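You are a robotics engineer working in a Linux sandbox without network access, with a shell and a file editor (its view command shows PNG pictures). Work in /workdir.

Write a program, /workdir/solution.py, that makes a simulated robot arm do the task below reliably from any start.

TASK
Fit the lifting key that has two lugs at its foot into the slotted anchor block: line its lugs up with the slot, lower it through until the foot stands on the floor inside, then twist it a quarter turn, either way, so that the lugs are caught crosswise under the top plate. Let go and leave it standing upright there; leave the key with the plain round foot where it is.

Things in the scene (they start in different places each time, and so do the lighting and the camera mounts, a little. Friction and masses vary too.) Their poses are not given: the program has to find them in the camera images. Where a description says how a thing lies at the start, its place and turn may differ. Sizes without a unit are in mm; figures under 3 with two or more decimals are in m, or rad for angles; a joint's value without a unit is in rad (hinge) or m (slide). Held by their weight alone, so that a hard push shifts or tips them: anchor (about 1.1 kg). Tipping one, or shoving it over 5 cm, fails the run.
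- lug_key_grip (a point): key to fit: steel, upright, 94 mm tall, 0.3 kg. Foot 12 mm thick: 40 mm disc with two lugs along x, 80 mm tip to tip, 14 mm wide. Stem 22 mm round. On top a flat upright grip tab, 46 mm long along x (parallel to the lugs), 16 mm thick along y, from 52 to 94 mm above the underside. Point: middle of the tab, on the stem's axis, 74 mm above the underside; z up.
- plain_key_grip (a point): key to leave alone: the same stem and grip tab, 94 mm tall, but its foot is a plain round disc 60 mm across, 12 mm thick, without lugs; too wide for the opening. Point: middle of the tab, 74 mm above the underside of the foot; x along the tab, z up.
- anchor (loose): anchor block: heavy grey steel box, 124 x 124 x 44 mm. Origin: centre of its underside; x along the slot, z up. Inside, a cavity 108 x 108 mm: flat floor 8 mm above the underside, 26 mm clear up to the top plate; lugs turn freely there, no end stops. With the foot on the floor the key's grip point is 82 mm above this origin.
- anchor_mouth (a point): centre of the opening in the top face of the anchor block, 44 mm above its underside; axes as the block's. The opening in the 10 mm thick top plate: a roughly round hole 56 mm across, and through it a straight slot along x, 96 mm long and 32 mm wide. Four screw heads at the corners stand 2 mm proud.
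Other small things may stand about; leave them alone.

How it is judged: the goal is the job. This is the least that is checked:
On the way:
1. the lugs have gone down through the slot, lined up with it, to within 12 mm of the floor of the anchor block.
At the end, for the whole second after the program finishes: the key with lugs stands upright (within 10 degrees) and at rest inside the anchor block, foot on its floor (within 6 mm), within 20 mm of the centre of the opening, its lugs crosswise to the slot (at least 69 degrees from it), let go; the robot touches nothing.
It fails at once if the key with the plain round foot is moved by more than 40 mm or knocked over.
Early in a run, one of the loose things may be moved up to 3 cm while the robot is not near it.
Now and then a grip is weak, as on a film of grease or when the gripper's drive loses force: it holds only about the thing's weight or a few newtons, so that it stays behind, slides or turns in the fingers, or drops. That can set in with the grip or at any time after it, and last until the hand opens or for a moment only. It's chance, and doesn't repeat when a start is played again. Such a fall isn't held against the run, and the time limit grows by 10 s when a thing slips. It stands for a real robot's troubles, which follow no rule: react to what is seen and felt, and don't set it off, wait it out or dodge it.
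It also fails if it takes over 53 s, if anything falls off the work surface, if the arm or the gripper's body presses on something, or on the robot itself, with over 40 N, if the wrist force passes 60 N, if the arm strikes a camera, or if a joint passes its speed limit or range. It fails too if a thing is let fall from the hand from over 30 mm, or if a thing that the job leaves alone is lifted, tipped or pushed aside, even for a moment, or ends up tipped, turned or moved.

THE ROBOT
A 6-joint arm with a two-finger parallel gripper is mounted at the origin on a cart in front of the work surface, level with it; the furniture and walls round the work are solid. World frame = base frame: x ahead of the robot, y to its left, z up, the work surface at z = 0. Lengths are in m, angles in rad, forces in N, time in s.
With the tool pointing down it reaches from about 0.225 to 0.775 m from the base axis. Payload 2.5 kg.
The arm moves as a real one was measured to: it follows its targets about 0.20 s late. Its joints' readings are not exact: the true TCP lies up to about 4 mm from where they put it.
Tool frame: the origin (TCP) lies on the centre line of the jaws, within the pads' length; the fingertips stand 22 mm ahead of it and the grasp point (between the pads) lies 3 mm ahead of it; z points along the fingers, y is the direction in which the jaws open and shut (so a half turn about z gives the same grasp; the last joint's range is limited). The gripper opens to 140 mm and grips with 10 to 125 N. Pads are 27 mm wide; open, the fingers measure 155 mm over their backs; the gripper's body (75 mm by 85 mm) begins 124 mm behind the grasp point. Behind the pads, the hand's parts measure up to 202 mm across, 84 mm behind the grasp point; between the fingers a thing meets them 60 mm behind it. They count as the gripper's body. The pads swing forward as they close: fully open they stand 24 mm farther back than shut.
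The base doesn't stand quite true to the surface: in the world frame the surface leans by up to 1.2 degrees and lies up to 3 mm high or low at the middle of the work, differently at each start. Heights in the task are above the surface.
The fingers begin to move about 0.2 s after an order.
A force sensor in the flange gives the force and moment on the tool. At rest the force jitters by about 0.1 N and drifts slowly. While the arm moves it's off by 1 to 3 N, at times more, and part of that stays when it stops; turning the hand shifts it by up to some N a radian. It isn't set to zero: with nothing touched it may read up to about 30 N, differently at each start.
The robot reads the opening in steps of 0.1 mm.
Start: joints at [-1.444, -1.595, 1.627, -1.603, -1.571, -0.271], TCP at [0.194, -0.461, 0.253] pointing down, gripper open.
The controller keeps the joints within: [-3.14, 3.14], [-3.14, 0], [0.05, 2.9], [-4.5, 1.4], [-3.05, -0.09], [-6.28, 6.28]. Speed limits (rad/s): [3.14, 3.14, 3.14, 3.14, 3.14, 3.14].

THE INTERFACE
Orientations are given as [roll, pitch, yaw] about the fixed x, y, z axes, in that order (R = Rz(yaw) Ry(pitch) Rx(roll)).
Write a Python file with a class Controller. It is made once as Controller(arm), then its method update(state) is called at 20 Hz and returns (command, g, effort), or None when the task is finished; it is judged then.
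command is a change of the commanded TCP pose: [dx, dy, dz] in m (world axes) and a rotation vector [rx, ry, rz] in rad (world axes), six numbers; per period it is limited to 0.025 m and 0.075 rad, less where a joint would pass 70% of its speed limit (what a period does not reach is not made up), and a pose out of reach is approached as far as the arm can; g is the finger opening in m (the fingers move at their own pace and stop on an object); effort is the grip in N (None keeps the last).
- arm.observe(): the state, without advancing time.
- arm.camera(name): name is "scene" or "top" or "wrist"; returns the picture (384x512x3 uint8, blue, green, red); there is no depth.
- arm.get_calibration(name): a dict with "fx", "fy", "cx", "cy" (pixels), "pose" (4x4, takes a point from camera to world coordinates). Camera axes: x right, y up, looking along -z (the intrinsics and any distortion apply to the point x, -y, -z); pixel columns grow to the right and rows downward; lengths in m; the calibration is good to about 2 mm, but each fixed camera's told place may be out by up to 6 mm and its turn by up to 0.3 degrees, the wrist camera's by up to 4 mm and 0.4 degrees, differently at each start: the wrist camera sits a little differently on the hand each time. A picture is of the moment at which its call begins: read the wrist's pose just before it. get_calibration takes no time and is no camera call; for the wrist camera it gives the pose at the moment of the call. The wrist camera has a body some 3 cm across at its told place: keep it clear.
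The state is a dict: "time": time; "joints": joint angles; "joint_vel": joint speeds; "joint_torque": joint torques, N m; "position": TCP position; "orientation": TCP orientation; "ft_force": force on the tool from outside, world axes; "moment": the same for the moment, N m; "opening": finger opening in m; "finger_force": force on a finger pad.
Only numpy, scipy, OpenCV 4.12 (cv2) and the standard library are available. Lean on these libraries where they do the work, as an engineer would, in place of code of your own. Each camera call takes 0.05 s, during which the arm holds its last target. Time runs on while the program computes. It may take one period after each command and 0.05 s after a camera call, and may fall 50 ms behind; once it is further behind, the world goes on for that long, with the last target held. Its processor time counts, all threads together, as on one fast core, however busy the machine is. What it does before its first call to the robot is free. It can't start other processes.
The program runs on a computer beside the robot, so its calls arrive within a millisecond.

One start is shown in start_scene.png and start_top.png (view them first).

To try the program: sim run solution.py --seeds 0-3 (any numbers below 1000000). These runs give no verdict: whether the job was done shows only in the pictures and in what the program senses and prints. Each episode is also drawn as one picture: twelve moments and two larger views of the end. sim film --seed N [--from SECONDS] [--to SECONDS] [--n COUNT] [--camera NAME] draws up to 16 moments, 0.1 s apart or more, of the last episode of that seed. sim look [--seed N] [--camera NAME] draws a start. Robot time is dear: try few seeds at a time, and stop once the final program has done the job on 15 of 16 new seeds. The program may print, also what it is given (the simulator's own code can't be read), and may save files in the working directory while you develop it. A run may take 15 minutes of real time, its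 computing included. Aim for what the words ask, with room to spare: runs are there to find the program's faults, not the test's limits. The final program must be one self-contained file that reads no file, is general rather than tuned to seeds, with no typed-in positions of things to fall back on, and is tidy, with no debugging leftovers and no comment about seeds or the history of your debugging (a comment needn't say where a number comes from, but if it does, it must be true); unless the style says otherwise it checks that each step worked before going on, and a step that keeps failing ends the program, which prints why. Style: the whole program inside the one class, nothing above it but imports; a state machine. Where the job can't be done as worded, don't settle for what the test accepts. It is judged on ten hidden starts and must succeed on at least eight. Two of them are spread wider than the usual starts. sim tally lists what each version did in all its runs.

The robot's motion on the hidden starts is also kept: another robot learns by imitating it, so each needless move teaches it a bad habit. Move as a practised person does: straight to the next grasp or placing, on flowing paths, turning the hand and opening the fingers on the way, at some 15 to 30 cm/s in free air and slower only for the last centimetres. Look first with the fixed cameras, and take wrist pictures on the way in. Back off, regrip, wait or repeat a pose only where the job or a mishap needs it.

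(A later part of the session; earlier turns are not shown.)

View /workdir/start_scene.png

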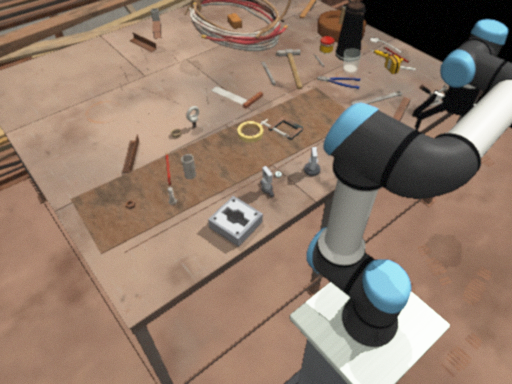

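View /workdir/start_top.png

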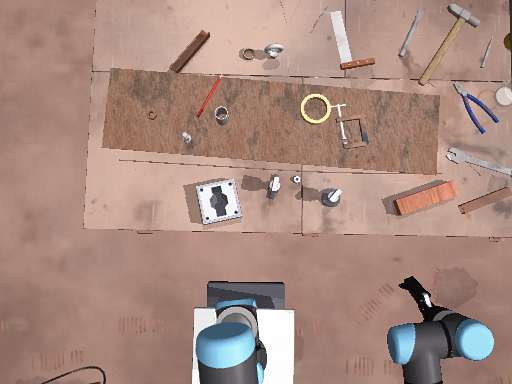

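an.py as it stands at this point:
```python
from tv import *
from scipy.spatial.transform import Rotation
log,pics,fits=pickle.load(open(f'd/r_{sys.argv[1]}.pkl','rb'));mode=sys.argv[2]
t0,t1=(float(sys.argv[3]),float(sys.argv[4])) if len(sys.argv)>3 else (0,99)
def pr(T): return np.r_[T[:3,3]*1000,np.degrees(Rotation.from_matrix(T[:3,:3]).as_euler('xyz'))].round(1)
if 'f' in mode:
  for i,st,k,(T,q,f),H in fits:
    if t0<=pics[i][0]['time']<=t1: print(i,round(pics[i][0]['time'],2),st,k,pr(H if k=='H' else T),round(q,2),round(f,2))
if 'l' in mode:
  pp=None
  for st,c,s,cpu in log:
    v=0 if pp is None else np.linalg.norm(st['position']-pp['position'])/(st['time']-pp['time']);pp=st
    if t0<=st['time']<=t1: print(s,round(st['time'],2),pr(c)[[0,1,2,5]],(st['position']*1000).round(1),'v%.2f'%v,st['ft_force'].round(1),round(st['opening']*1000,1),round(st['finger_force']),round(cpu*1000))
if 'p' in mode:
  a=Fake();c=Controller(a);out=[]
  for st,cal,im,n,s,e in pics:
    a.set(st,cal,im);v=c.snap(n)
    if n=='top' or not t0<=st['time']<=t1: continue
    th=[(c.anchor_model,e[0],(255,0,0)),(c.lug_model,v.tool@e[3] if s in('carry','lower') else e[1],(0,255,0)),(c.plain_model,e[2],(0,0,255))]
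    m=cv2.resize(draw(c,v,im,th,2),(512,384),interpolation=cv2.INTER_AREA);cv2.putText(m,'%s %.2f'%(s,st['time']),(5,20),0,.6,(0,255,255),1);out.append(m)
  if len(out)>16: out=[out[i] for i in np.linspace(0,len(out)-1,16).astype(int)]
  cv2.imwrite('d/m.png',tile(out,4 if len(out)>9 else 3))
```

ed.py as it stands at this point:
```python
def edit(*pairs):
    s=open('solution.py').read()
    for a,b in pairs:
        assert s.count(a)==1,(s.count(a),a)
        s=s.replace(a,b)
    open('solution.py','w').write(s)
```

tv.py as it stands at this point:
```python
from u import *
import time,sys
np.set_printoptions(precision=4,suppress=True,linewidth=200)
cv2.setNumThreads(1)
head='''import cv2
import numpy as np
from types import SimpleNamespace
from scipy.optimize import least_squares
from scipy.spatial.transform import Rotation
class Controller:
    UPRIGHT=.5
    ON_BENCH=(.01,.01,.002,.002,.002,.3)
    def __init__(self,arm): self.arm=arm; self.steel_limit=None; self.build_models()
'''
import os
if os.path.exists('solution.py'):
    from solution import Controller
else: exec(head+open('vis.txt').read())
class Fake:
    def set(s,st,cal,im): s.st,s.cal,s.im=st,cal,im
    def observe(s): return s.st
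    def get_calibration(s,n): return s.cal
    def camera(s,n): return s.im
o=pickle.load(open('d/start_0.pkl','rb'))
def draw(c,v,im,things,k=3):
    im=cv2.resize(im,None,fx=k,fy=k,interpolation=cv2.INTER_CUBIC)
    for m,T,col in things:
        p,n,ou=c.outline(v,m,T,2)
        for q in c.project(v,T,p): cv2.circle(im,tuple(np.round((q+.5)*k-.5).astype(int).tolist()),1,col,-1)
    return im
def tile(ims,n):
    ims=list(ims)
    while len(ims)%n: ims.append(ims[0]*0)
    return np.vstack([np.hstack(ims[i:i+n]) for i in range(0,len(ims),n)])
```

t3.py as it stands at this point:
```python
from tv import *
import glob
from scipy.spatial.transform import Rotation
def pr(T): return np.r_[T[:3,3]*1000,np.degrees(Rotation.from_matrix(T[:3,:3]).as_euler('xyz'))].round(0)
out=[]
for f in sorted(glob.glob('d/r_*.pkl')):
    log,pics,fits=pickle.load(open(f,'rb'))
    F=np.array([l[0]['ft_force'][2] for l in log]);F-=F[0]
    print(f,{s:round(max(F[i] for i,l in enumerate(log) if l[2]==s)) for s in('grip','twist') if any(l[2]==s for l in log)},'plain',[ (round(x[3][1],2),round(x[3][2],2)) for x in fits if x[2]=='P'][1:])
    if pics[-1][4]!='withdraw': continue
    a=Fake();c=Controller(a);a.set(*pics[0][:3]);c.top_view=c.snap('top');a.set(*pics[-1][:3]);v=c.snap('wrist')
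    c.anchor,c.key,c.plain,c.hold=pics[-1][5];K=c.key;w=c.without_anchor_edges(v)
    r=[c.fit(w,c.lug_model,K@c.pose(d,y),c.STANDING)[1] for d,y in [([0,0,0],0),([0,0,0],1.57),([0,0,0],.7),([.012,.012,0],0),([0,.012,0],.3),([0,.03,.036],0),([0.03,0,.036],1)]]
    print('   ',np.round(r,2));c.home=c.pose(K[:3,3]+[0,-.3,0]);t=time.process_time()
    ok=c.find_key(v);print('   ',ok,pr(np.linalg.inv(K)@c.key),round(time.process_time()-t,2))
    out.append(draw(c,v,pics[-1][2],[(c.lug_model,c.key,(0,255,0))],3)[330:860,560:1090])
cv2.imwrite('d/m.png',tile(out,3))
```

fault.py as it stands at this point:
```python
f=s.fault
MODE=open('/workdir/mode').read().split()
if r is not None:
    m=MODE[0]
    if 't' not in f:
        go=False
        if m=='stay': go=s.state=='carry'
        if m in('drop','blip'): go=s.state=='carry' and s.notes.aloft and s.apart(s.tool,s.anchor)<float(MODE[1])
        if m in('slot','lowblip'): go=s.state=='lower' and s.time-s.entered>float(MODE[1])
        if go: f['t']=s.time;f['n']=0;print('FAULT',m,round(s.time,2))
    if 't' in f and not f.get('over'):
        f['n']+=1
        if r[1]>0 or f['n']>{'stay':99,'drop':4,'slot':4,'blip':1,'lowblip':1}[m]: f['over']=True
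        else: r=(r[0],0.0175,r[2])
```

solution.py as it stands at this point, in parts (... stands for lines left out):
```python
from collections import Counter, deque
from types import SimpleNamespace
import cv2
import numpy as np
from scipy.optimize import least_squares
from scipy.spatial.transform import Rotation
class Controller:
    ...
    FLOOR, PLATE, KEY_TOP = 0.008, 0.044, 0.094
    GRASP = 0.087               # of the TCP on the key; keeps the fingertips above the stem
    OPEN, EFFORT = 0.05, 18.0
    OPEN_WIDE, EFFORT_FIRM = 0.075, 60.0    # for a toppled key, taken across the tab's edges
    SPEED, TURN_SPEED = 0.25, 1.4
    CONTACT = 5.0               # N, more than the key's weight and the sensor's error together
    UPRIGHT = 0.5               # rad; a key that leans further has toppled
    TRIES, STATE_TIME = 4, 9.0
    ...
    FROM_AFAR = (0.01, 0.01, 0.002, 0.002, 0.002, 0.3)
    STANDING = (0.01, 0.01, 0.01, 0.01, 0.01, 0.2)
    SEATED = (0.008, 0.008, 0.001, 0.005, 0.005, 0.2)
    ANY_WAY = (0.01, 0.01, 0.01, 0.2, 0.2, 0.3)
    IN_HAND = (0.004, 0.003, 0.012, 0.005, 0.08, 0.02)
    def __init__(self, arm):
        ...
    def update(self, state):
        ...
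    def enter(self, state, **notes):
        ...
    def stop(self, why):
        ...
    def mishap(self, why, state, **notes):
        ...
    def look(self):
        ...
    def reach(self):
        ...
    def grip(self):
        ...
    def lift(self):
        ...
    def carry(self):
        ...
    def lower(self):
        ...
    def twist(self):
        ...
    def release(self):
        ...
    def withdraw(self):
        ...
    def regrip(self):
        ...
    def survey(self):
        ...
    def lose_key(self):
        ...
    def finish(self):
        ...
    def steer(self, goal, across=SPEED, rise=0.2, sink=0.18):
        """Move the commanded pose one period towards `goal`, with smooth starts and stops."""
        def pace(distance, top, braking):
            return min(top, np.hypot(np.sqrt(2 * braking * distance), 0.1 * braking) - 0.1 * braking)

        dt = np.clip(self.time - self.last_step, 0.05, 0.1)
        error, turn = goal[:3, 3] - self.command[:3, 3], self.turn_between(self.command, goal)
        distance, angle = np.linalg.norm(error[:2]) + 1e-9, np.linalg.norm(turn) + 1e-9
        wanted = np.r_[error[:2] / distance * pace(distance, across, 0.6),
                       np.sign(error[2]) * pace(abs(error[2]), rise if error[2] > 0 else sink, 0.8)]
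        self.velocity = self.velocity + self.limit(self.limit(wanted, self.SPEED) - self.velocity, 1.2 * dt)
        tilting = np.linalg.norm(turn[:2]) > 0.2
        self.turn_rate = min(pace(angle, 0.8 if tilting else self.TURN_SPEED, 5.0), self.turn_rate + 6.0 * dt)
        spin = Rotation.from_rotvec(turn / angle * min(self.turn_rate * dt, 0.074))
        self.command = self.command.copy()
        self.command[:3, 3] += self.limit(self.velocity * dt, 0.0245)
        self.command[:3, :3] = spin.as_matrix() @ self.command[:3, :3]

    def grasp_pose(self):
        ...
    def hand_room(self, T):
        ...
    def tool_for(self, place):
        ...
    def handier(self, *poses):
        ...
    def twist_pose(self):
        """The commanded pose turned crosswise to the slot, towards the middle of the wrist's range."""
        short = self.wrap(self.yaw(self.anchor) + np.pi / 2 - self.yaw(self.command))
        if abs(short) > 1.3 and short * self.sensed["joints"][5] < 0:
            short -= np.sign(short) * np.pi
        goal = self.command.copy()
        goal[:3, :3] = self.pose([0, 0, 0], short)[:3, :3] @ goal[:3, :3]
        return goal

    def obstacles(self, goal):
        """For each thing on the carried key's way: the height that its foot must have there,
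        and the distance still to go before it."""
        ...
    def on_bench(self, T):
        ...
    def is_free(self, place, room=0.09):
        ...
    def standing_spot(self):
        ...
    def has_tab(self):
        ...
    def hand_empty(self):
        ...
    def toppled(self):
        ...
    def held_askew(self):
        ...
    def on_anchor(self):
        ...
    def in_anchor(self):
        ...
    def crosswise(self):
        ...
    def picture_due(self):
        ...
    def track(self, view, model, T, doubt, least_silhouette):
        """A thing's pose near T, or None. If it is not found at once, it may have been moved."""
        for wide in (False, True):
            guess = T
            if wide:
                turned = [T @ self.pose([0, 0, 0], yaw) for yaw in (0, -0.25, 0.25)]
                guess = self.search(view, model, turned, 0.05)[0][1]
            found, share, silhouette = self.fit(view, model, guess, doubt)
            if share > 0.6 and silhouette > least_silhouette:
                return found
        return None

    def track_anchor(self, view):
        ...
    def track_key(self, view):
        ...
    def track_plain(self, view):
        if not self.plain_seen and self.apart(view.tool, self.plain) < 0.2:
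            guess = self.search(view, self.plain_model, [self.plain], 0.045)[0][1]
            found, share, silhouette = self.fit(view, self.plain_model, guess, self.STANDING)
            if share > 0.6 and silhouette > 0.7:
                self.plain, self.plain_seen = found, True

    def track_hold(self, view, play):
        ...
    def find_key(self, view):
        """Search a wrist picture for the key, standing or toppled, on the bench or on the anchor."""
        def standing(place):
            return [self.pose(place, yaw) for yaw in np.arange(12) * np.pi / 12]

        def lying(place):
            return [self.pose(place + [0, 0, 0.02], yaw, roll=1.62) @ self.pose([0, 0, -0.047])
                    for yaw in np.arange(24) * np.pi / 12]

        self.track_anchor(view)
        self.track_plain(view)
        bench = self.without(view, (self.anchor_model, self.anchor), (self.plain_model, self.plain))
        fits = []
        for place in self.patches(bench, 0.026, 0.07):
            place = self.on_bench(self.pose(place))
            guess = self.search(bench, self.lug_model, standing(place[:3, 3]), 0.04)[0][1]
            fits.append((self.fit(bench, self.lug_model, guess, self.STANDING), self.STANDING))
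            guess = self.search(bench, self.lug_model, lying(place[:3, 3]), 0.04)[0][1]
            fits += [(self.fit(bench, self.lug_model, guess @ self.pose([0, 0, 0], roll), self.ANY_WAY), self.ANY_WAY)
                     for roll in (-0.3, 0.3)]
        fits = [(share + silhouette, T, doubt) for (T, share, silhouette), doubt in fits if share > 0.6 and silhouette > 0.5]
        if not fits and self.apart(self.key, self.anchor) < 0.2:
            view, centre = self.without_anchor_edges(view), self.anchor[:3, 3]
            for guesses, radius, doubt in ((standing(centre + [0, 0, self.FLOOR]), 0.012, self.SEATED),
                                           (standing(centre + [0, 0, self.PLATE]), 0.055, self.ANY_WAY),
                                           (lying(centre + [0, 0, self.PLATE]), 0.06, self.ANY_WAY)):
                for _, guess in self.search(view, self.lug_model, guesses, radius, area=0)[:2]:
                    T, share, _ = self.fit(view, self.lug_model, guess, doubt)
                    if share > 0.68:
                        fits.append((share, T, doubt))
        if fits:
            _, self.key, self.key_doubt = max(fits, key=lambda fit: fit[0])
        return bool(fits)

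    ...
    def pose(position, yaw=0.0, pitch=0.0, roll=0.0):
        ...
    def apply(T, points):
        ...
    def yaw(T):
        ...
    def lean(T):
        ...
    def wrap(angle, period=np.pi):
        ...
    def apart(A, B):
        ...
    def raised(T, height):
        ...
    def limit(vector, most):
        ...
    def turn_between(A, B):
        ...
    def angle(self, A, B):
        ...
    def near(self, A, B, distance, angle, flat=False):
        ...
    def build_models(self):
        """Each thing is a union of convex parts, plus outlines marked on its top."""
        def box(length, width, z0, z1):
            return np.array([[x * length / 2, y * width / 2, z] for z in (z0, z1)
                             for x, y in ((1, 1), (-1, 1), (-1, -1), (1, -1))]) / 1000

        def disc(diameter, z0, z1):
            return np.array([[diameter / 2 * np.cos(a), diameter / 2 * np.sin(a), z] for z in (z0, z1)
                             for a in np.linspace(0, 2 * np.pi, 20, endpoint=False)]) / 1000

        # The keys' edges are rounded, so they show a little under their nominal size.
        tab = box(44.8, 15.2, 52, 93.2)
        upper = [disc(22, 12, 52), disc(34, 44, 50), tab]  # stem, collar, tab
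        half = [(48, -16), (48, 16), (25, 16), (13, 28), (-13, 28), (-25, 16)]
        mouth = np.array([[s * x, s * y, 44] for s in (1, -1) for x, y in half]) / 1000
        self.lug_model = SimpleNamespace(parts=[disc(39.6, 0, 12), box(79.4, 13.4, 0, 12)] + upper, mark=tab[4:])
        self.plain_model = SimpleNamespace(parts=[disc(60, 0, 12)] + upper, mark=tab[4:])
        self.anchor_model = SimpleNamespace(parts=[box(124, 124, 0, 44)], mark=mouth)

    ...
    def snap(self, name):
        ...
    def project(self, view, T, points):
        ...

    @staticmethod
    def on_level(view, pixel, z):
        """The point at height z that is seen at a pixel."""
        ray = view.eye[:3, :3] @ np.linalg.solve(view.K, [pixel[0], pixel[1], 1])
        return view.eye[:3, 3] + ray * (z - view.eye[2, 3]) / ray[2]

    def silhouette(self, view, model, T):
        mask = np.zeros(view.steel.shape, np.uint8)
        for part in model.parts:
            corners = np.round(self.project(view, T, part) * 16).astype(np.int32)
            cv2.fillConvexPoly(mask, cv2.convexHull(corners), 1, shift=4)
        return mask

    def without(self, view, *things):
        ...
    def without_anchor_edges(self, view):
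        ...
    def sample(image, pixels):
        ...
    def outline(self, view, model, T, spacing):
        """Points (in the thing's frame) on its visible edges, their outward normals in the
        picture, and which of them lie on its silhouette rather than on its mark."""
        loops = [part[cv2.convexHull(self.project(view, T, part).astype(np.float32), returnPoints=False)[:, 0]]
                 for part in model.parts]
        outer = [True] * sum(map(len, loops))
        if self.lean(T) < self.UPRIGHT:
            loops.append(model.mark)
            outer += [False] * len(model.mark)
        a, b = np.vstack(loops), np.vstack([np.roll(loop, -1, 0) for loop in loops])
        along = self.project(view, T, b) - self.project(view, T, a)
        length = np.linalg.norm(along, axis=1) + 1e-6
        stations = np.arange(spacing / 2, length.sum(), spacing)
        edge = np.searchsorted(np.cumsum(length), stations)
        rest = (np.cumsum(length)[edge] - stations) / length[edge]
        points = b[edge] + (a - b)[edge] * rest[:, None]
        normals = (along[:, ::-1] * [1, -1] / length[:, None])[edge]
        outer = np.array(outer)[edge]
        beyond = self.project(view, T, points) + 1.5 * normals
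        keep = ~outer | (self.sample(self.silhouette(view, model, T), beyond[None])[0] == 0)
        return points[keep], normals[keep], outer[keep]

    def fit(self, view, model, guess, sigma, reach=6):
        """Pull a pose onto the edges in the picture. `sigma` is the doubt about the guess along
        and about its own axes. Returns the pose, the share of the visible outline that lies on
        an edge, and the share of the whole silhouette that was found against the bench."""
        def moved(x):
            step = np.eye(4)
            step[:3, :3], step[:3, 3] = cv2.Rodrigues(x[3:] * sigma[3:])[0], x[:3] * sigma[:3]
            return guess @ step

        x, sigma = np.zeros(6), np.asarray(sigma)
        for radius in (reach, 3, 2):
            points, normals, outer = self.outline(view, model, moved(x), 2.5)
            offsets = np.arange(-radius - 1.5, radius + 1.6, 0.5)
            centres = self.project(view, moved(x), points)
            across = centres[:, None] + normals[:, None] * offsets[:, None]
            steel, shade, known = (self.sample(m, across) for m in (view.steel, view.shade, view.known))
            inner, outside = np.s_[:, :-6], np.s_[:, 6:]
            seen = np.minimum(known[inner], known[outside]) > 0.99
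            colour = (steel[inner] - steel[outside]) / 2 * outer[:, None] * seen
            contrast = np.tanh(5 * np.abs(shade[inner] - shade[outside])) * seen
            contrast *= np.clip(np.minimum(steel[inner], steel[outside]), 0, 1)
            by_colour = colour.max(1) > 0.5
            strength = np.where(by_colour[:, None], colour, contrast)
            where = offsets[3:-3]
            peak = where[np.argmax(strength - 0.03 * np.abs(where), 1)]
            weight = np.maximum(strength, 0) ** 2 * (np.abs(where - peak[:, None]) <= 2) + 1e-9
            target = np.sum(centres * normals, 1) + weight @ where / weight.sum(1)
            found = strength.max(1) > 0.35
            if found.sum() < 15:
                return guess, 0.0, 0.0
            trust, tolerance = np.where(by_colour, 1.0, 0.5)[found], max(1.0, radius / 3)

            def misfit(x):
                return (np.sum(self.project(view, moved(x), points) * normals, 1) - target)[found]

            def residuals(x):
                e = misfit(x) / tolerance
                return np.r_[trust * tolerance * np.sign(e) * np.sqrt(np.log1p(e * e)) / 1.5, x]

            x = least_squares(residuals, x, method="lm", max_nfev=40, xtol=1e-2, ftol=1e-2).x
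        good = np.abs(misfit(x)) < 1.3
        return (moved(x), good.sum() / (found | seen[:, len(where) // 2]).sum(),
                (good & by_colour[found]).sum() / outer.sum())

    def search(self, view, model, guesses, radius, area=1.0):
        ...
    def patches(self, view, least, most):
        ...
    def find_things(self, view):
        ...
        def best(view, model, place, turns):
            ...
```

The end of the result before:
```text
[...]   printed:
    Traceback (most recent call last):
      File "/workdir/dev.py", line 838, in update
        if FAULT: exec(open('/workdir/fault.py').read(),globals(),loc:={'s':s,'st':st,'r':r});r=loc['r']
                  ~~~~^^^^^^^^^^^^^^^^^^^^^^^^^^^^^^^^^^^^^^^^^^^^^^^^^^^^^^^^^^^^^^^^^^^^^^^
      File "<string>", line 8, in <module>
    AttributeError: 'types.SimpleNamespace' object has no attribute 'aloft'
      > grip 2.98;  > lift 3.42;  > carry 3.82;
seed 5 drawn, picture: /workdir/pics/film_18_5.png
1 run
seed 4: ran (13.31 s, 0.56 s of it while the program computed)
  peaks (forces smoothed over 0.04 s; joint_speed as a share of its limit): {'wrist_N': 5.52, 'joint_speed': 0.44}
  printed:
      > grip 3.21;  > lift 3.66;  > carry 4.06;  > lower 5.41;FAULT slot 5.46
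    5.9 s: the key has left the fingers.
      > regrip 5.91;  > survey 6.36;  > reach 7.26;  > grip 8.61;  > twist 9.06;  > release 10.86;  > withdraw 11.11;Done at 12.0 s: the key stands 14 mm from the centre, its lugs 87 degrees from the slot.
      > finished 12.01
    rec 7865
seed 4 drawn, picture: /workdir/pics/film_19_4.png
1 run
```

```bash
cd /workdir; sed -i 's/ and s.notes.aloft//; s/if m==.stay.: go=s.state==.carry./if m=="stay": go=s.state=="lift"/' fault.py; python3 an.py 4080 fl 3.1 4.6; python3 an.py 4080 f 7 29 | grep -v " P "; python3 an.py 4080 l 7 18 | awk 'NR%5==0'; python3 an.py 4080 p 5.5 29; python3 an.py 7865 f 6 13;python3 an.py 7865 l 5.6 6.1; sim film --seed 3 --from 6 --to 21 --n 16 --camera scene
```

View /workdir/d/m.png

```text
6 3.36 lift H [  -0.7   -0.8   91.3  179.2   -1.1 -179.4] 0.65 0.58
7 3.66 lift H [   0.1   -0.9   99.   179.6   -0.2 -179.6] 0.63 0.6
8 4.46 regrip K [ 519.  -243.3   -2.5   -0.9   -0.2  118. ] 0.68 1.0
grip 3.11 [ 518.5 -243.2   83.3  -62.8] [ 518.5 -243.2   84.6] v0.02 [ 5.4  0.1 -0.1] 50.0 0 0
grip 3.16 [ 518.5 -243.2   83.3  -62.8] [ 518.5 -243.2   84.1] v0.01 [ 5.5 -0.3  0.2] 40.1 0 0
grip 3.21 [ 518.5 -243.2   83.3  -62.8] [ 518.5 -243.2   83.8] v0.01 [ 5.6 -0.4  0.3] 27.7 0 0
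grip 3.26 [ 518.5 -243.2   83.3  -62.8] [ 518.5 -243.2   83.6] v0.00 [ 3.7 -0.7  7.7] 15.3 12 0
grip 3.31 [ 518.5 -243.2   83.3  -62.8] [ 518.6 -243.3   83.6] v0.00 [4.5 0.1 3.8] 15.2 20 1
lift 3.36 [ 518.5 -243.2   93.3  -62.8] [ 518.6 -243.3   83.6] v0.00 [ 4.4 -0.1  4.2] 15.2 21 55
lift 3.46 [ 518.5 -243.2   98.3  -62.8] [ 518.6 -243.3   83.6] v0.00 [ 4.5 -0.8  2.3] 15.2 20 0
lift 3.51 [ 518.5 -243.2  103.3  -62.8] [ 518.4 -243.1   84.2] v0.01 [ 5.5 -0.1 -2.4] 15.2 20 0
lift 3.56 [ 518.5 -243.2  108.3  -62.8] [ 518.3 -243.    86.6] v0.05 [ 5.   0.4 -2. ] 15.2 19 0
lift 3.61 [ 518.5 -243.2  113.3  -62.8] [ 518.4 -243.    90.4] v0.08 [ 5. -0. -2.] 15.2 17 2
lift 3.66 [ 518.5 -243.2  113.3  -62.8] [ 518.4 -243.2   94.8] v0.09 [ 5.3 -0.4 -1.6] 15.1 17 23
lower 3.76 [ 518.5 -243.3  110.3  -62.6] [ 518.5 -243.3  103.8] v0.09 [ 5.3  0.  -0.8] 14.9 17 0
lower 3.81 [ 518.6 -243.4  106.7  -62.5] [ 518.6 -243.3  107.1] v0.07 [ 5.6  0.4 -0.7] 14.8 17 0
lower 3.86 [ 518.6 -243.5  104.   -62.5] [ 518.6 -243.3  109.2] v0.04 [ 4.6  0.2 -1. ] 14.7 17 2
lower 3.91 [ 518.6 -243.5  101.9  -62.5] [ 518.6 -243.4  109.7] v0.01 [ 5.   0.2 -0.1] 14.7 18 1
lower 3.96 [ 518.6 -243.5  100.2  -62.5] [ 518.7 -243.6  109. ] v0.01 [ 4.8 -0.1  2.7] 14.7 18 1
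lower 4.01 [ 518.6 -243.5   99.   -62.4] [ 518.6 -243.6  107.5] v0.03 [ 5.1 -0.7  2.7] 14.7 19 2
lower 4.06 [ 518.6 -243.5  106.3  -62.4] [ 518.6 -243.6  105.8] v0.04 [ 4.9 -1.   3.1] 14.7 20 0
release 4.11 [ 518.6 -243.5  106.3  -62.4] [ 518.6 -243.6  104. ] v0.04 [ 5.2 -0.6  3. ] 14.7 21 0
release 4.16 [ 518.6 -243.5  106.3  -62.4] [ 518.5 -243.5  102.9] v0.02 [ 5.4 -0.5  1.6] 14.7 22 0
release 4.21 [ 518.6 -243.5  106.3  -62.4] [ 518.4 -243.4  103.3] v0.01 [ 6.1  0.2 -1.5] 14.7 21 0
release 4.26 [ 518.6 -243.5  106.3  -62.4] [ 518.5 -243.4  104. ] v0.02 [ 6.   0.  -1.2] 14.7 21 0
release 4.31 [ 518.6 -243.5  106.3  -62.4] [ 518.5 -243.5  104.8] v0.01 [ 5.6 -0.3 -1.2] 14.7 20 0
release 4.36 [ 518.6 -243.5  106.3  -62.4] [ 518.5 -243.5  105.3] v0.01 [ 5.4 -0.7  0.4] 24.6 0 0
release 4.41 [ 518.6 -243.5  106.3  -62.4] [ 518.5 -243.5  105.7] v0.01 [ 5.1 -0.2  0.3] 37.1 0 0
regrip 4.46 [ 518.6 -243.5  106.3  -62.4] [ 518.6 -243.5  105.9] v0.01 [ 4.7 -0.3  0.5] 48.6 0 43
reach 4.56 [ 518.7 -243.5  103.3  -62.3] [ 518.5 -243.5  106.1] v0.00 [ 5.  -0.2  0.2] 50.0 0 2
14 7.36 survey A [504.6  62.6  -3.9  -0.   -0.2   4.7] 0.95 0.51
14 7.36 survey K [ 427.8 -271.8  -27.4    0.5   -0.2  105.4] 0.31 0.41
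14 7.36 survey K [ 486.7 -245.9    7.1   91.6  -11.6  -66.1] 0.94 0.94
14 7.36 survey K [ 486.4 -245.7    5.4   91.2  -15.7  -65.9] 0.95 0.95
14 7.36 survey K [ 376.8 -201.5    0.     0.2   -0.3   31.3] 0.43 0.17
14 7.36 survey K [ 408.  -208.    17.8   91.    21.8  -92.9] 0.24 0.06
14 7.36 survey K [ 409.6 -210.    16.8   97.3  -19.7 -100.4] 0.29 0.12
14 7.36 survey K [ 376.1 -114.9   -1.1    0.1    0.   122.7] 0.22 0.25
14 7.36 survey K [ 387.4 -121.    18.   109.4    5.4 -121.1] 0.28 0.2
14 7.36 survey K [ 389.3 -121.    19.3  103.2  -10.2 -121.2] 0.28 0.18
15 8.29 reach K [ 486.5 -245.9    5.    91.1  -15.2  -66. ] 0.96 0.96
16 8.59 reach K [ 486.8 -245.4    7.4   91.9  -14.8  -65.9] 0.94 0.94
17 8.89 reach K [ 487.6 -244.7   10.7   92.6  -16.1  -66.2] 0.93 0.92
18 9.19 reach K [ 487.1 -244.9   17.4   96.9  -20.1  -67.8] 0.94 0.94
19 9.49 reach K [ 486.5 -244.8   18.1   98.3  -21.2  -68.5] 0.94 0.94
20 9.79 reach K [ 486.1 -244.7   17.3   98.9  -19.4  -68.3] 0.93 0.92
21 10.09 reach K [ 485.8 -244.8   16.7   99.6  -16.2  -67.9] 0.94 0.93
22 10.39 reach K [ 485.5 -244.8   17.2  100.8  -16.2  -68.1] 0.96 0.96
23 10.69 reach K [ 485.6 -245.    17.9  100.9  -15.9  -68. ] 0.93 0.93
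24 17.94 reach K [ 517.3 -246.6   -3.2    0.7   -0.9  -25. ] 0.8 0.69
25 18.24 reach K [ 517.5 -246.3   -3.3    0.9   -1.1  -25.9] 0.75 0.72
26 18.54 reach K [ 517.3 -246.1   -3.7    1.1   -1.2  -25.3] 0.73 0.82
27 18.84 reach K [ 516.  -246.8   -5.6    1.6   -1.4  -25.2] 0.76 0.86
28 19.14 reach K [ 515.  -246.7   -7.3    1.9   -1.7  -25.3] 0.74 0.93
29 19.44 reach K [ 514.1 -246.4   -9.7    1.5   -1.8  -25.2] 0.7 0.97
30 19.74 reach K [ 514.8 -245.1   -8.9    1.    -1.4  -25.5] 0.7 0.98
31 20.04 reach K [ 515.3 -244.3   -8.4    0.9   -1.4  -25.5] 0.71 1.0
32 20.34 reach K [ 516.2 -243.6   -6.6    0.8   -1.3  -25.5] 0.68 0.99
33 20.64 reach K [ 516.6 -243.3   -6.     0.8   -1.2  -25.8] 0.68 0.99
34 21.29 lift H [  -0.2   -0.7   90.1 -179.6    1.6    0.4] 0.6 0.59
35 21.59 lift H [   0.    -0.5   89.6 -179.9    1.6    0.3] 0.67 0.6
36 21.89 carry H [  -0.1   -0.5   90.  -179.9    1.7    0.4] 0.66 0.6
37 22.19 carry H [  -0.4   -0.5   91.4 -179.9    1.8    0.4] 0.7 0.59
38 22.49 carry H [  -0.6   -0.5   91.5 -179.9    1.3    0.5] 0.77 0.58
38 22.49 carry A [503.8  61.2  -4.4  -0.5  -0.5   4.7] 1.0 0.96
39 22.79 carry H [  -0.5   -0.5   91.  -179.9    1.3    0.5] 0.69 0.57
39 22.79 carry A [503.9  60.4  -4.2  -0.6  -0.7   4.6] 1.0 1.0
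40 23.09 carry H [  -0.7   -0.1   90.9 -179.7    1.6    1.8] 0.7 0.17
40 23.09 carry A [504.4  59.7  -3.1  -0.5  -0.9   4.6] 0.94 0.73
41 26.54 twist A [505.7  60.3  -3.1  -0.6  -0.9   4.5] 0.88 0.7
42 27.69 withdraw A [505.8  60.2  -3.8  -0.7  -0.8   4.6] 0.91 0.81
42 27.69 withdraw K [506.2  62.3   4.9   0.    0.  -81.1] 0.63 0.0
43 28.44 survey A [506.2  59.3  -3.1  -0.6  -0.9   4.5] 0.97 1.0
43 28.44 survey K [770.9  85.6  -3.6   0.    0.  165. ] 0.0 0.0
43 28.44 survey K [807.2 147.4  18.7  93.   17.2 -29.1] 0.0 0.0
43 28.44 survey K [807.2 147.4  18.7  93.  -17.2 -30.9] 0.0 0.0
43 28.44 survey K [505.4  62.    5.   -0.1  -0.   93.1] 0.71 0.0
43 28.44 survey K [505.   62.5   4.9  -0.1  -0.   97.4] 0.68 0.0
43 28.44 survey K [506.7  55.   42.4   0.    3.1  92.1] 0.51 0.0
43 28.44 survey K [507.8  57.   38.9  -0.7   0.6  97.9] 0.54 0.0
43 28.44 survey K [500.5  87.2  62.9  86.1   5.4  -1.8] 0.32 0.0
43 28.44 survey K [496.9  79.9  68.5  85.   -0.   92.9] 0.35 0.0
survey 7.21 [ 490.1 -183.6  199.1  -53.7] [ 499.9 -193.5  187.8] v0.12 [5.6 0.7 0.3] 50.0 0 0
reach 8.39 [ 477.5 -197.   190.3  -48.7] [ 489.2 -182.8  199.8] v0.00 [ 6.  -0.2  0.3] 50.0 0 1
reach 8.69 [ 437.4 -248.8  161.8  -37.1] [ 468.9 -208.9  183.9] v0.19 [4.9 0.3 0.3] 74.9 0 2
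reach 8.99 [ 417.9 -274.3  143.8  -25.6] [ 436.1 -251.3  159.6] v0.18 [ 5.2 -0.8  0. ] 75.0 0 2
reach 9.29 [ 415.2 -277.7  139.2  -13.9] [ 420.2 -271.3  144.4] v0.06 [3.9 0.  0.3] 75.0 0 0
reach 9.59 [ 414.7 -277.5  139.    -1.8] [ 417.4 -274.6  140.4] v0.01 [ 3.8 -0.   0.6] 75.0 0 3
reach 9.89 [ 414.5 -277.5  139.    14.6] [ 416.8 -274.4  139.9] v0.00 [ 4.4 -0.4  0.1] 75.0 0 0
reach 10.19 [ 414.5 -277.8  109.    24.2] [ 416.5 -274.6  139. ] v0.01 [ 3.6  0.1 -0. ] 75.0 0 3
reach 10.49 [ 414.5 -277.9   56.1   25. ] [ 416.7 -275.5  100.1] v0.16 [ 2.3 -0.1  0.1] 75.0 0 1
reach 10.79 [ 414.5 -278.1   32.5   25. ] [ 416.7 -275.4   53.6] v0.13 [ 3.2  0.4 -1. ] 75.0 0 3
reach 11.04 [ 414.5 -278.1   26.7   25. ] [ 416.7 -275.4   35.4] v0.05 [ 3.5 -0.4  0.1] 75.0 0 0
reach 11.29 [ 414.5 -278.1   24.8   25. ] [ 416.7 -275.3   28.5] v0.02 [ 3.4 -0.1 -0.4] 75.0 0 1
reach 11.54 [ 414.5 -278.1   24.7   25. ] [ 416.7 -275.3   26.5] v0.00 [ 3.5 -0.2 -0.1] 75.0 0 0
reach 11.79 [ 414.5 -278.1   24.7   25. ] [ 416.7 -275.3   26.2] v0.00 [ 3.6 -0.2 -0. ] 75.0 0 1
reach 12.04 [ 414.9 -277.6   44.7   24.9] [ 416.5 -275.4   27.6] v0.02 [ 3.6  0.  -1.1] 75.0 0 1
reach 12.29 [ 414.5 -278.1   33.7   25. ] [ 415.1 -277.8   40.6] v0.02 [ 4.  -0.1  0.6] 75.0 0 0
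reach 12.54 [ 414.5 -278.1   27.3   25. ] [ 414.6 -278.1   33.7] v0.03 [4.  0.1 0. ] 75.0 0 2
reach 12.79 [ 414.5 -278.1   24.9   25. ] [ 414.5 -278.    27.4] v0.02 [ 3.6 -0.   0.6] 75.0 0 0
grip 13.04 [ 414.5 -278.1   24.9   25. ] [ 414.5 -278.    25.1] v0.00 [ 3.8 -0.1 -0.1] 75.0 0 0
lift 13.29 [ 414.5 -278.1   27.9   25. ] [ 414.8 -278.2   25.1] v0.00 [ 4.5 -0.2  3.1] 43.5 60 0
lift 13.54 [ 414.5 -278.1   65.9   25. ] [ 414.2 -277.8   33. ] v0.09 [ 3.1 -0.4 -5.7] 42.4 64 0
lift 13.79 [ 414.5 -278.1  105.9   25. ] [ 414.4 -278.3   67.2] v0.15 [ 3.7 -1.1 -2.4] 42.4 64 0
carry 14.04 [ 422.2 -274.4  143.    26.3] [ 414.5 -278.4  106.6] v0.16 [ 2.6  0.8 -3.2] 42.4 64 1
carry 14.29 [ 471.6 -250.8  147.    31.2] [ 427.4 -272.2  139.2] v0.15 [ 3.  -0.2 -2.7] 42.4 64 1
carry 14.54 [ 510.4 -232.3  146.2   35.1] [ 471.  -250.7  144.6] v0.21 [ 3.6 -0.3 -3.4] 42.4 64 0
carry 14.79 [ 525.4 -225.1  146.2   38.5] [ 507.3 -233.2  144.6] v0.12 [ 4.  -0.5 -3.1] 42.4 64 0
carry 15.04 [ 527.7 -224.   146.2   41.5] [ 523.  -225.7  144.6] v0.04 [ 3.1 -1.1 -3.3] 42.4 64 2
carry 15.29 [ 527.8 -224.   146.2   44.6] [ 526.5 -224.1  144.6] v0.01 [ 2.9 -1.2 -2.9] 42.4 64 2
carry 15.54 [ 527.8 -224.   146.2   47.9] [ 526.8 -223.9  144.7] v0.00 [ 3.9 -0.7 -3. ] 42.4 64 2
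carry 15.79 [ 527.8 -224.   140.3   51.7] [ 526.7 -224.   144.8] v0.00 [ 4.  -0.6 -2.8] 42.4 64 1
carry 16.04 [ 527.8 -224.   123.    56.7] [ 526.7 -224.1  137.5] v0.05 [ 2.7 -1.4 -2.7] 42.4 64 0
carry 16.29 [ 527.8 -224.   103.3   63.2] [ 526.4 -224.2  121. ] v0.07 [ 3.4 -0.8 -1.7] 42.4 64 1
lower 16.54 [ 527.8 -224.    83.6   64.8] [ 527.2 -223.9  102.5] v0.07 [ 3.5 -0.7 -2.3] 42.4 64 0
lower 16.79 [ 527.8 -224.    74.7   64.9] [ 527.6 -223.8   84. ] v0.06 [ 3.7 -0.2 -3. ] 42.4 64 0
release 17.04 [ 527.8 -224.    77.9   64.9] [ 528.2 -224.4   77. ] v0.01 [ 0.9  1.6 16. ] 42.4 65 1
release 17.29 [ 527.8 -224.    77.9   64.9] [ 527.8 -224.    77.5] v0.00 [ 4.1 -0.5  1. ] 64.8 0 0
withdraw 17.54 [ 527.8 -224.   105.9   64.9] [ 527.7 -224.    79.3] v0.02 [ 3.4 -0.7 -0.5] 75.0 0 0
withdraw 17.79 [ 527.8 -224.   139.6   64.9] [ 528.  -224.   108.4] v0.16 [ 4.1 -0.   1.2] 75.0 0 0
12 6.31 regrip K [552.  190.7   5.3  -0.   -0.   -2. ] 0.48 0.0
13 7.21 survey A [550.9 191.   -2.8  -0.2   0.7   1.1] 0.96 1.0
13 7.21 survey K [557.  177.9   5.2   0.   -0.   15.2] 0.78 0.0
13 7.21 survey K [556.6 179.8   5.1  -0.   -0.   28.3] 0.65 0.0
13 7.21 survey K [557.6 176.8  25.5  -1.5   0.1  13.5] 0.71 0.0
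13 7.21 survey K [563.9 173.4  34.3  -3.3  -1.5   2.5] 0.56 0.0
13 7.21 survey K [ 540.6  164.4   64.    89.3    0.7 -161.1] 0.47 0.0
13 7.21 survey K [529.6 202.5  65.9  87.8   6.   93. ] 0.46 0.0
14 7.61 reach K [556.6 177.4   5.3   0.   -0.1  15.5] 0.76 0.0
15 7.91 reach K [557.3 177.6   5.2   0.   -0.1  15.1] 0.86 0.0
16 8.21 reach K [555.9 177.7   5.3   0.1  -0.1  15.5] 0.79 0.0
17 10.81 twist A [550.9 190.7  -3.3  -0.4   0.7   1.2] 0.97 0.66
18 11.96 withdraw A [551.1 190.6  -3.5  -0.3   0.7   1.2] 0.82 0.79
18 11.96 withdraw K [558.2 178.7   5.3  -0.1   0.  -85.6] 0.73 0.0
lower 5.61 [549.  190.  135.2   1.1] [547.7 185.9 145.7] v0.05 [-10.3  -2.   -6.1] 15.5 18 0
lower 5.66 [549.  190.  132.7   1.1] [548.1 187.2 143.7] v0.05 [-10.8  -1.6  -6.3] 15.5 18 0
lower 5.71 [549.  190.  131.5   1.1] [548.5 188.2 141.7] v0.05 [-10.2  -2.3  -3.1] 17.5 0 0
lower 5.76 [549.  190.  130.2   1.1] [548.7 188.9 139.5] v0.05 [-10.4  -2.2  -3.9] 17.5 0 1
lower 5.81 [549.  190.  129.    1.1] [548.8 189.3 137.2] v0.05 [-10.2  -2.5  -3.6] 17.5 0 2
lower 5.86 [549.  190.1 127.7   1.1] [548.9 189.6 135.2] v0.04 [-10.5  -2.9  -4.2] 17.5 0 2
lower 5.91 [549.  190.1 127.7   1.1] [548.9 189.8 133.4] v0.04 [-11.1  -2.3  -4. ] 7.6 0 1
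regrip 5.96 [549.  190.1 127.7   1.1] [549.  189.9 131.8] v0.03 [-10.8  -2.5  -4.1] 0.3 0 0
regrip 6.01 [549.  190.1 127.7   1.1] [549.  189.9 130.5] v0.03 [-10.4  -2.7  -4.7] 0.0 0 0
regrip 6.06 [549.  190.1 127.7   1.1] [549.  190.  129.5] v0.02 [-10.2  -2.1  -4.7] 0.0 0 1
picture: /workdir/pics/part_0_3.png
Traceback (most recent call last):
  File "/workdir/an.py", line 20, in <module>
    m=cv2.resize(draw(c,v,im,th,2),(512,384),interpolation=cv2.INTER_AREA);cv2.putText(m,'%s %.2f'%(s,st['time']),(5,20),0,.6,(0,255,255),1);out.append(m)
                 ~~~~^^^^^^^^^^^^^
  File "/workdir/tv.py", line 28, in draw
    p,n,ou=c.outline(v,m,T,2)
           ~~~~~~~~~^^^^^^^^^
  File "/workdir/solution.py", line 699, in outline
    keep = ~outer | (self.sample(self.silhouette(view, model, T), beyond[None])[0] == 0)
                     ~~~~~~~~~~~^^^^^^^^^^^^^^^^^^^^^^^^^^^^^^^^^^^^^^^^^^^^^^^
  File "/workdir/solution.py", line 678, in sample
    return cv2.remap(image, pixels.astype(np.float32), None, cv2.INTER_LINEAR)
           ~~~~~~~~~^^^^^^^^^^^^^^^^^^^^^^^^^^^^^^^^^^^^^^^^^^^^^^^^^^^^^^^^^^
cv2.error: OpenCV(4.12.0) /io/opencv/modules/imgproc/src/imgwarp.cpp:1713: error: (-215:Assertion failed) dst.cols < SHRT_MAX && dst.rows < SHRT_MAX && src.cols < SHRT_MAX && src.rows < SHRT_MAX in function 'remap'
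```

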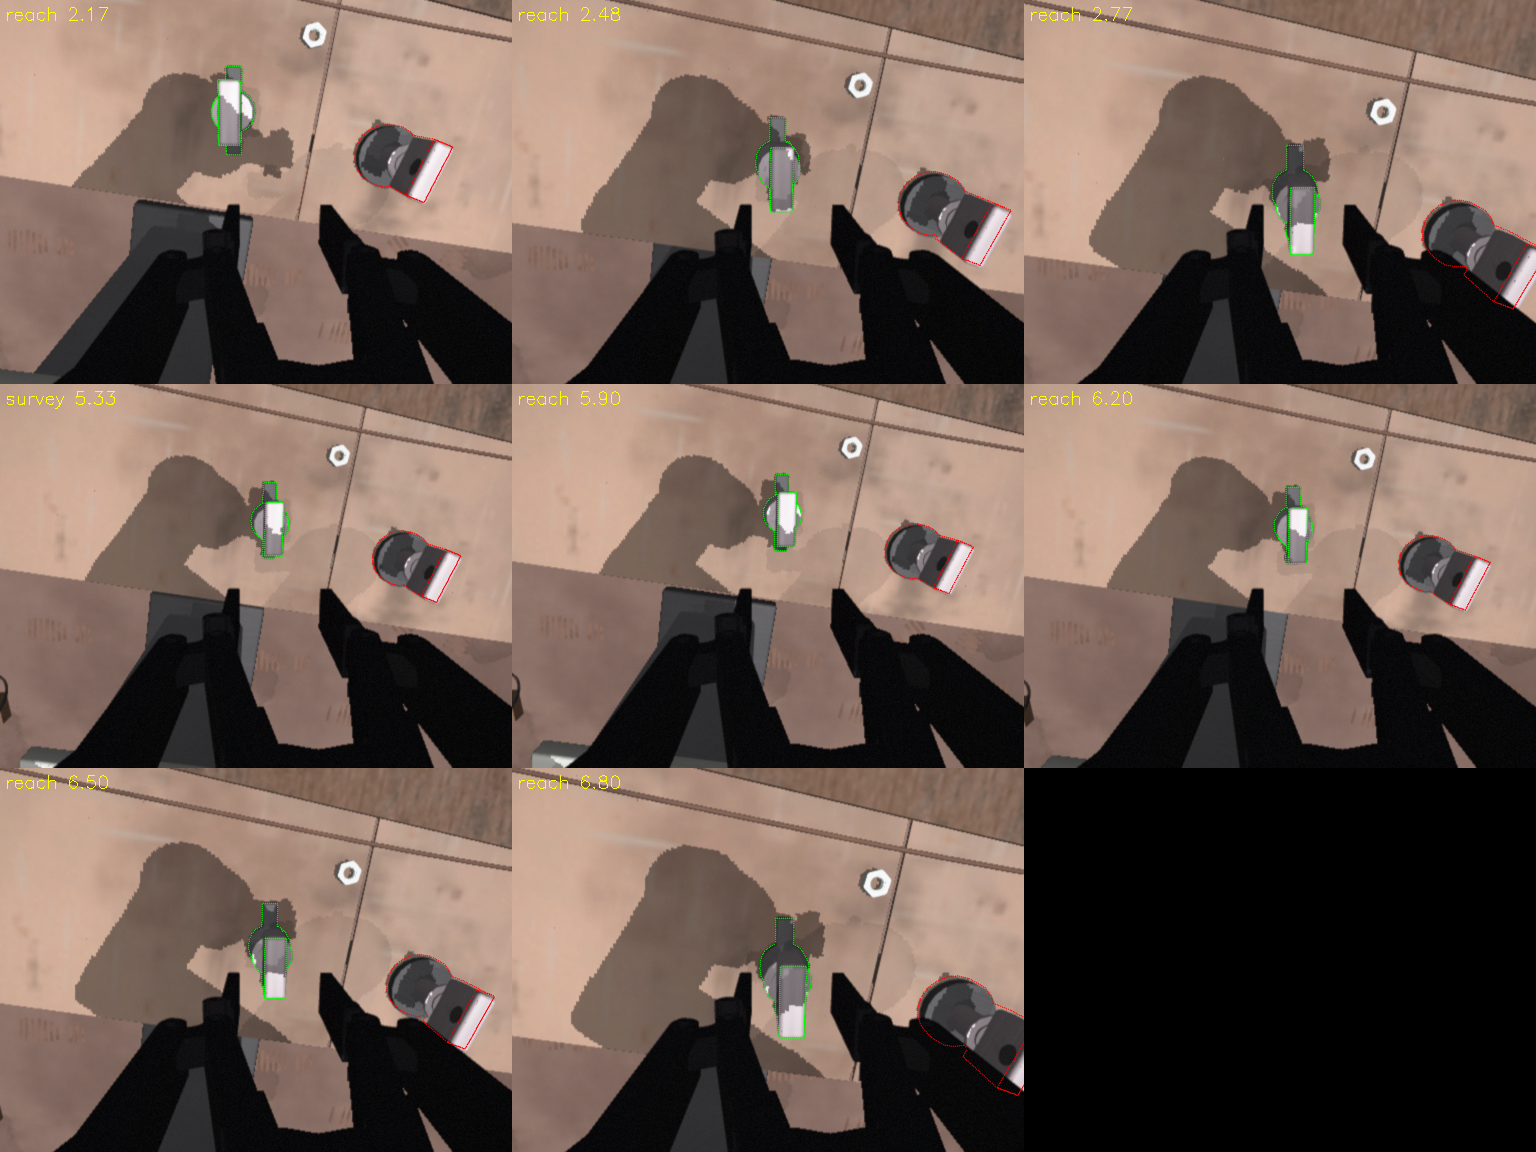

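```bash
cd /workdir; python3 - <<'E'
from ed import edit
s=open('solution.py').read()
a=s.index("        fits = []\n        for place in");b=s.index("        if not fits and self.apart")
edit(
("        stations = np.arange(spacing / 2, length.sum(), spacing)\n","        count = int(np.clip(length.sum() / spacing, 8, 800))\n        stations = (np.arange(count) + 0.5) * length.sum() / count\n"),
("    def silhouette(self",'''    def in_view(self, view, T):
        """Whether the thing at T is in the picture."""
        u, v, depth = self.apply(view.P @ T, [0, 0, 0.03])
        rows, columns = view.steel.shape
        return depth > 0.1 and 0 < u / depth < columns and 0 < v / depth < rows

    def silhouette(self'''),
("""        for wide in (False, True):
""","""        if not self.in_view(view, T):
            return None
        for wide in (False, True):
"""),
("            if share > 0.6 and silhouette > least_silhouette:","            if silhouette > 0.85 or (share > 0.6 and silhouette > least_silhouette):"),
("self.apart(view.tool, self.plain) < 0.2:","self.apart(view.tool, self.plain) < 0.2 and self.in_view(view, self.plain):"),
("""            points, normals, outer = self.outline(view, model, moved(x), 2.5)
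""","""            if not self.in_view(view, moved(x)):
                return guess, 0.0, 0.0
            points, normals, outer = self.outline(view, model, moved(x), 2.5)
"""),
("""self.near(self.command, goal, 0.002, 0.02) \\
                and self.near(self.tool, goal, 0.003 if toppled else 0.015, 0.1):""","""self.near(self.command, goal, 0.002, 0.02) \\
                and self.near(self.tool, goal, 0.007 if toppled else 0.015, 0.1):"""),
("0.8 if tilting","1.0 if tilting"),
('''        """The commanded pose turned crosswise to the slot, towards the middle of the wrist's range."""''',
'''        """The commanded pose turned crosswise to the slot, towards the middle of the wrist's
        range, and drawn to the middle of the hole if the key stands off it."""'''),
("""[:3, :3] @ goal[:3, :3]
        return goal
""","""[:3, :3] @ goal[:3, :3]
        off_centre = (self.anchor - self.command @ self.hold)[:2, 3]
        if np.linalg.norm(off_centre) > 0.004:
            goal[:3, 3] += [*off_centre, 0.001]
        return goal
"""),
(s[a:b],'''        fits = []
        places = [self.on_bench(self.pose(place)) for place in self.patches(bench, 0.026, 0.07)]
        for place in sorted(places, key=lambda T: self.apart(T, self.key))[:4]:
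            upright = self.search(bench, self.lug_model, standing(place[:3, 3]), 0.04)[0][1]
            toppled = self.search(bench, self.lug_model, lying(place[:3, 3]), 0.04)[0][1]
            for guess, doubt in ((upright, self.STANDING), (toppled @ self.pose([0, 0, 0], -0.3), self.ANY_WAY),
                                 (toppled @ self.pose([0, 0, 0], 0.3), self.ANY_WAY)):
                T, share, silhouette = self.fit(bench, self.lug_model, guess, doubt)
                if share > 0.6 and silhouette > 0.5:
                    fits.append((share + silhouette, T, doubt))
            if fits:
                break
'''),
("yaw, roll=1.62) @","yaw, roll=1.72) @"),("place + [0, 0, 0.02]","place + [0, 0, 0.015]"),
("        self.plain_model =","        self.head_model = SimpleNamespace(parts=upper[1:], mark=tab[4:])    # what shows of a seated key\n        self.plain_model ="),
)
E
cat > t3.py <<'E'
from tv import *
import glob
for f in sorted(glob.glob('d/r_*.pkl')):
    log,pics,fits=pickle.load(open(f,'rb'))
    P=[p for p in pics if p[4]=='withdraw']
    if not P: continue
    p=P[-1];a=Fake();c=Controller(a);a.set(*pics[0][:3]);c.top_view=c.snap('top');a.set(*p[:3]);v=c.snap('wrist')
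    c.anchor,c.key,c.plain,c.hold=p[5];K=c.key.copy();K[2,3]=c.anchor[2,3]+.008;w=c.without_anchor_edges(v)
    print(f,*[np.round([c.fit(w,m,K@c.pose(d,y),c.SEATED)[1] for d,y in [([0,0,0],0),([0,0,0],1.57),([0,0,0],.7),([.012,.012,0],0),([0,.012,0],.3),([0,0,.036],0),([0.03,0,.036],1)]],2) for m in(c.lug_model,c.head_model)])
E
python3 t3.py
```

```text
d/r_2196812.pkl [0.81 0.36 0.47 0.35 0.32 0.55 0.28] [0.97 0.36 0.6  0.42 0.4  0.73 0.33]
d/r_2196815.pkl [0.77 0.39 0.49 0.3  0.46 0.37 0.26] [0.94 0.38 0.56 0.37 0.58 0.56 0.28]
d/r_2197671.pkl [0.79 0.39 0.46 0.41 0.53 0.61 0.29] [0.98 0.36 0.55 0.4  0.56 0.85 0.3 ]
d/r_2197672.pkl [0.84 0.35 0.52 0.44 0.62 0.54 0.41] [0.93 0.36 0.58 0.49 0.66 0.67 0.37]
d/r_2197981.pkl [0.83 0.45 0.46 0.49 0.63 0.42 0.4 ] [0.96 0.52 0.53 0.45 0.71 0.45 0.39]
d/r_2198006.pkl [0.77 0.47 0.45 0.28 0.49 0.37 0.34] [0.87 0.4  0.57 0.34 0.57 0.48 0.36]
d/r_4080.pkl [0.62 0.3  0.33 0.3  0.3  0.35 0.25] [0.78 0.36 0.4  0.29 0.35 0.68 0.14]
d/r_7865.pkl [0.74 0.43 0.46 0.43 0.51 0.35 0.3 ] [0.93 0.48 0.41 0.46 0.31 0.46 0.34]
```

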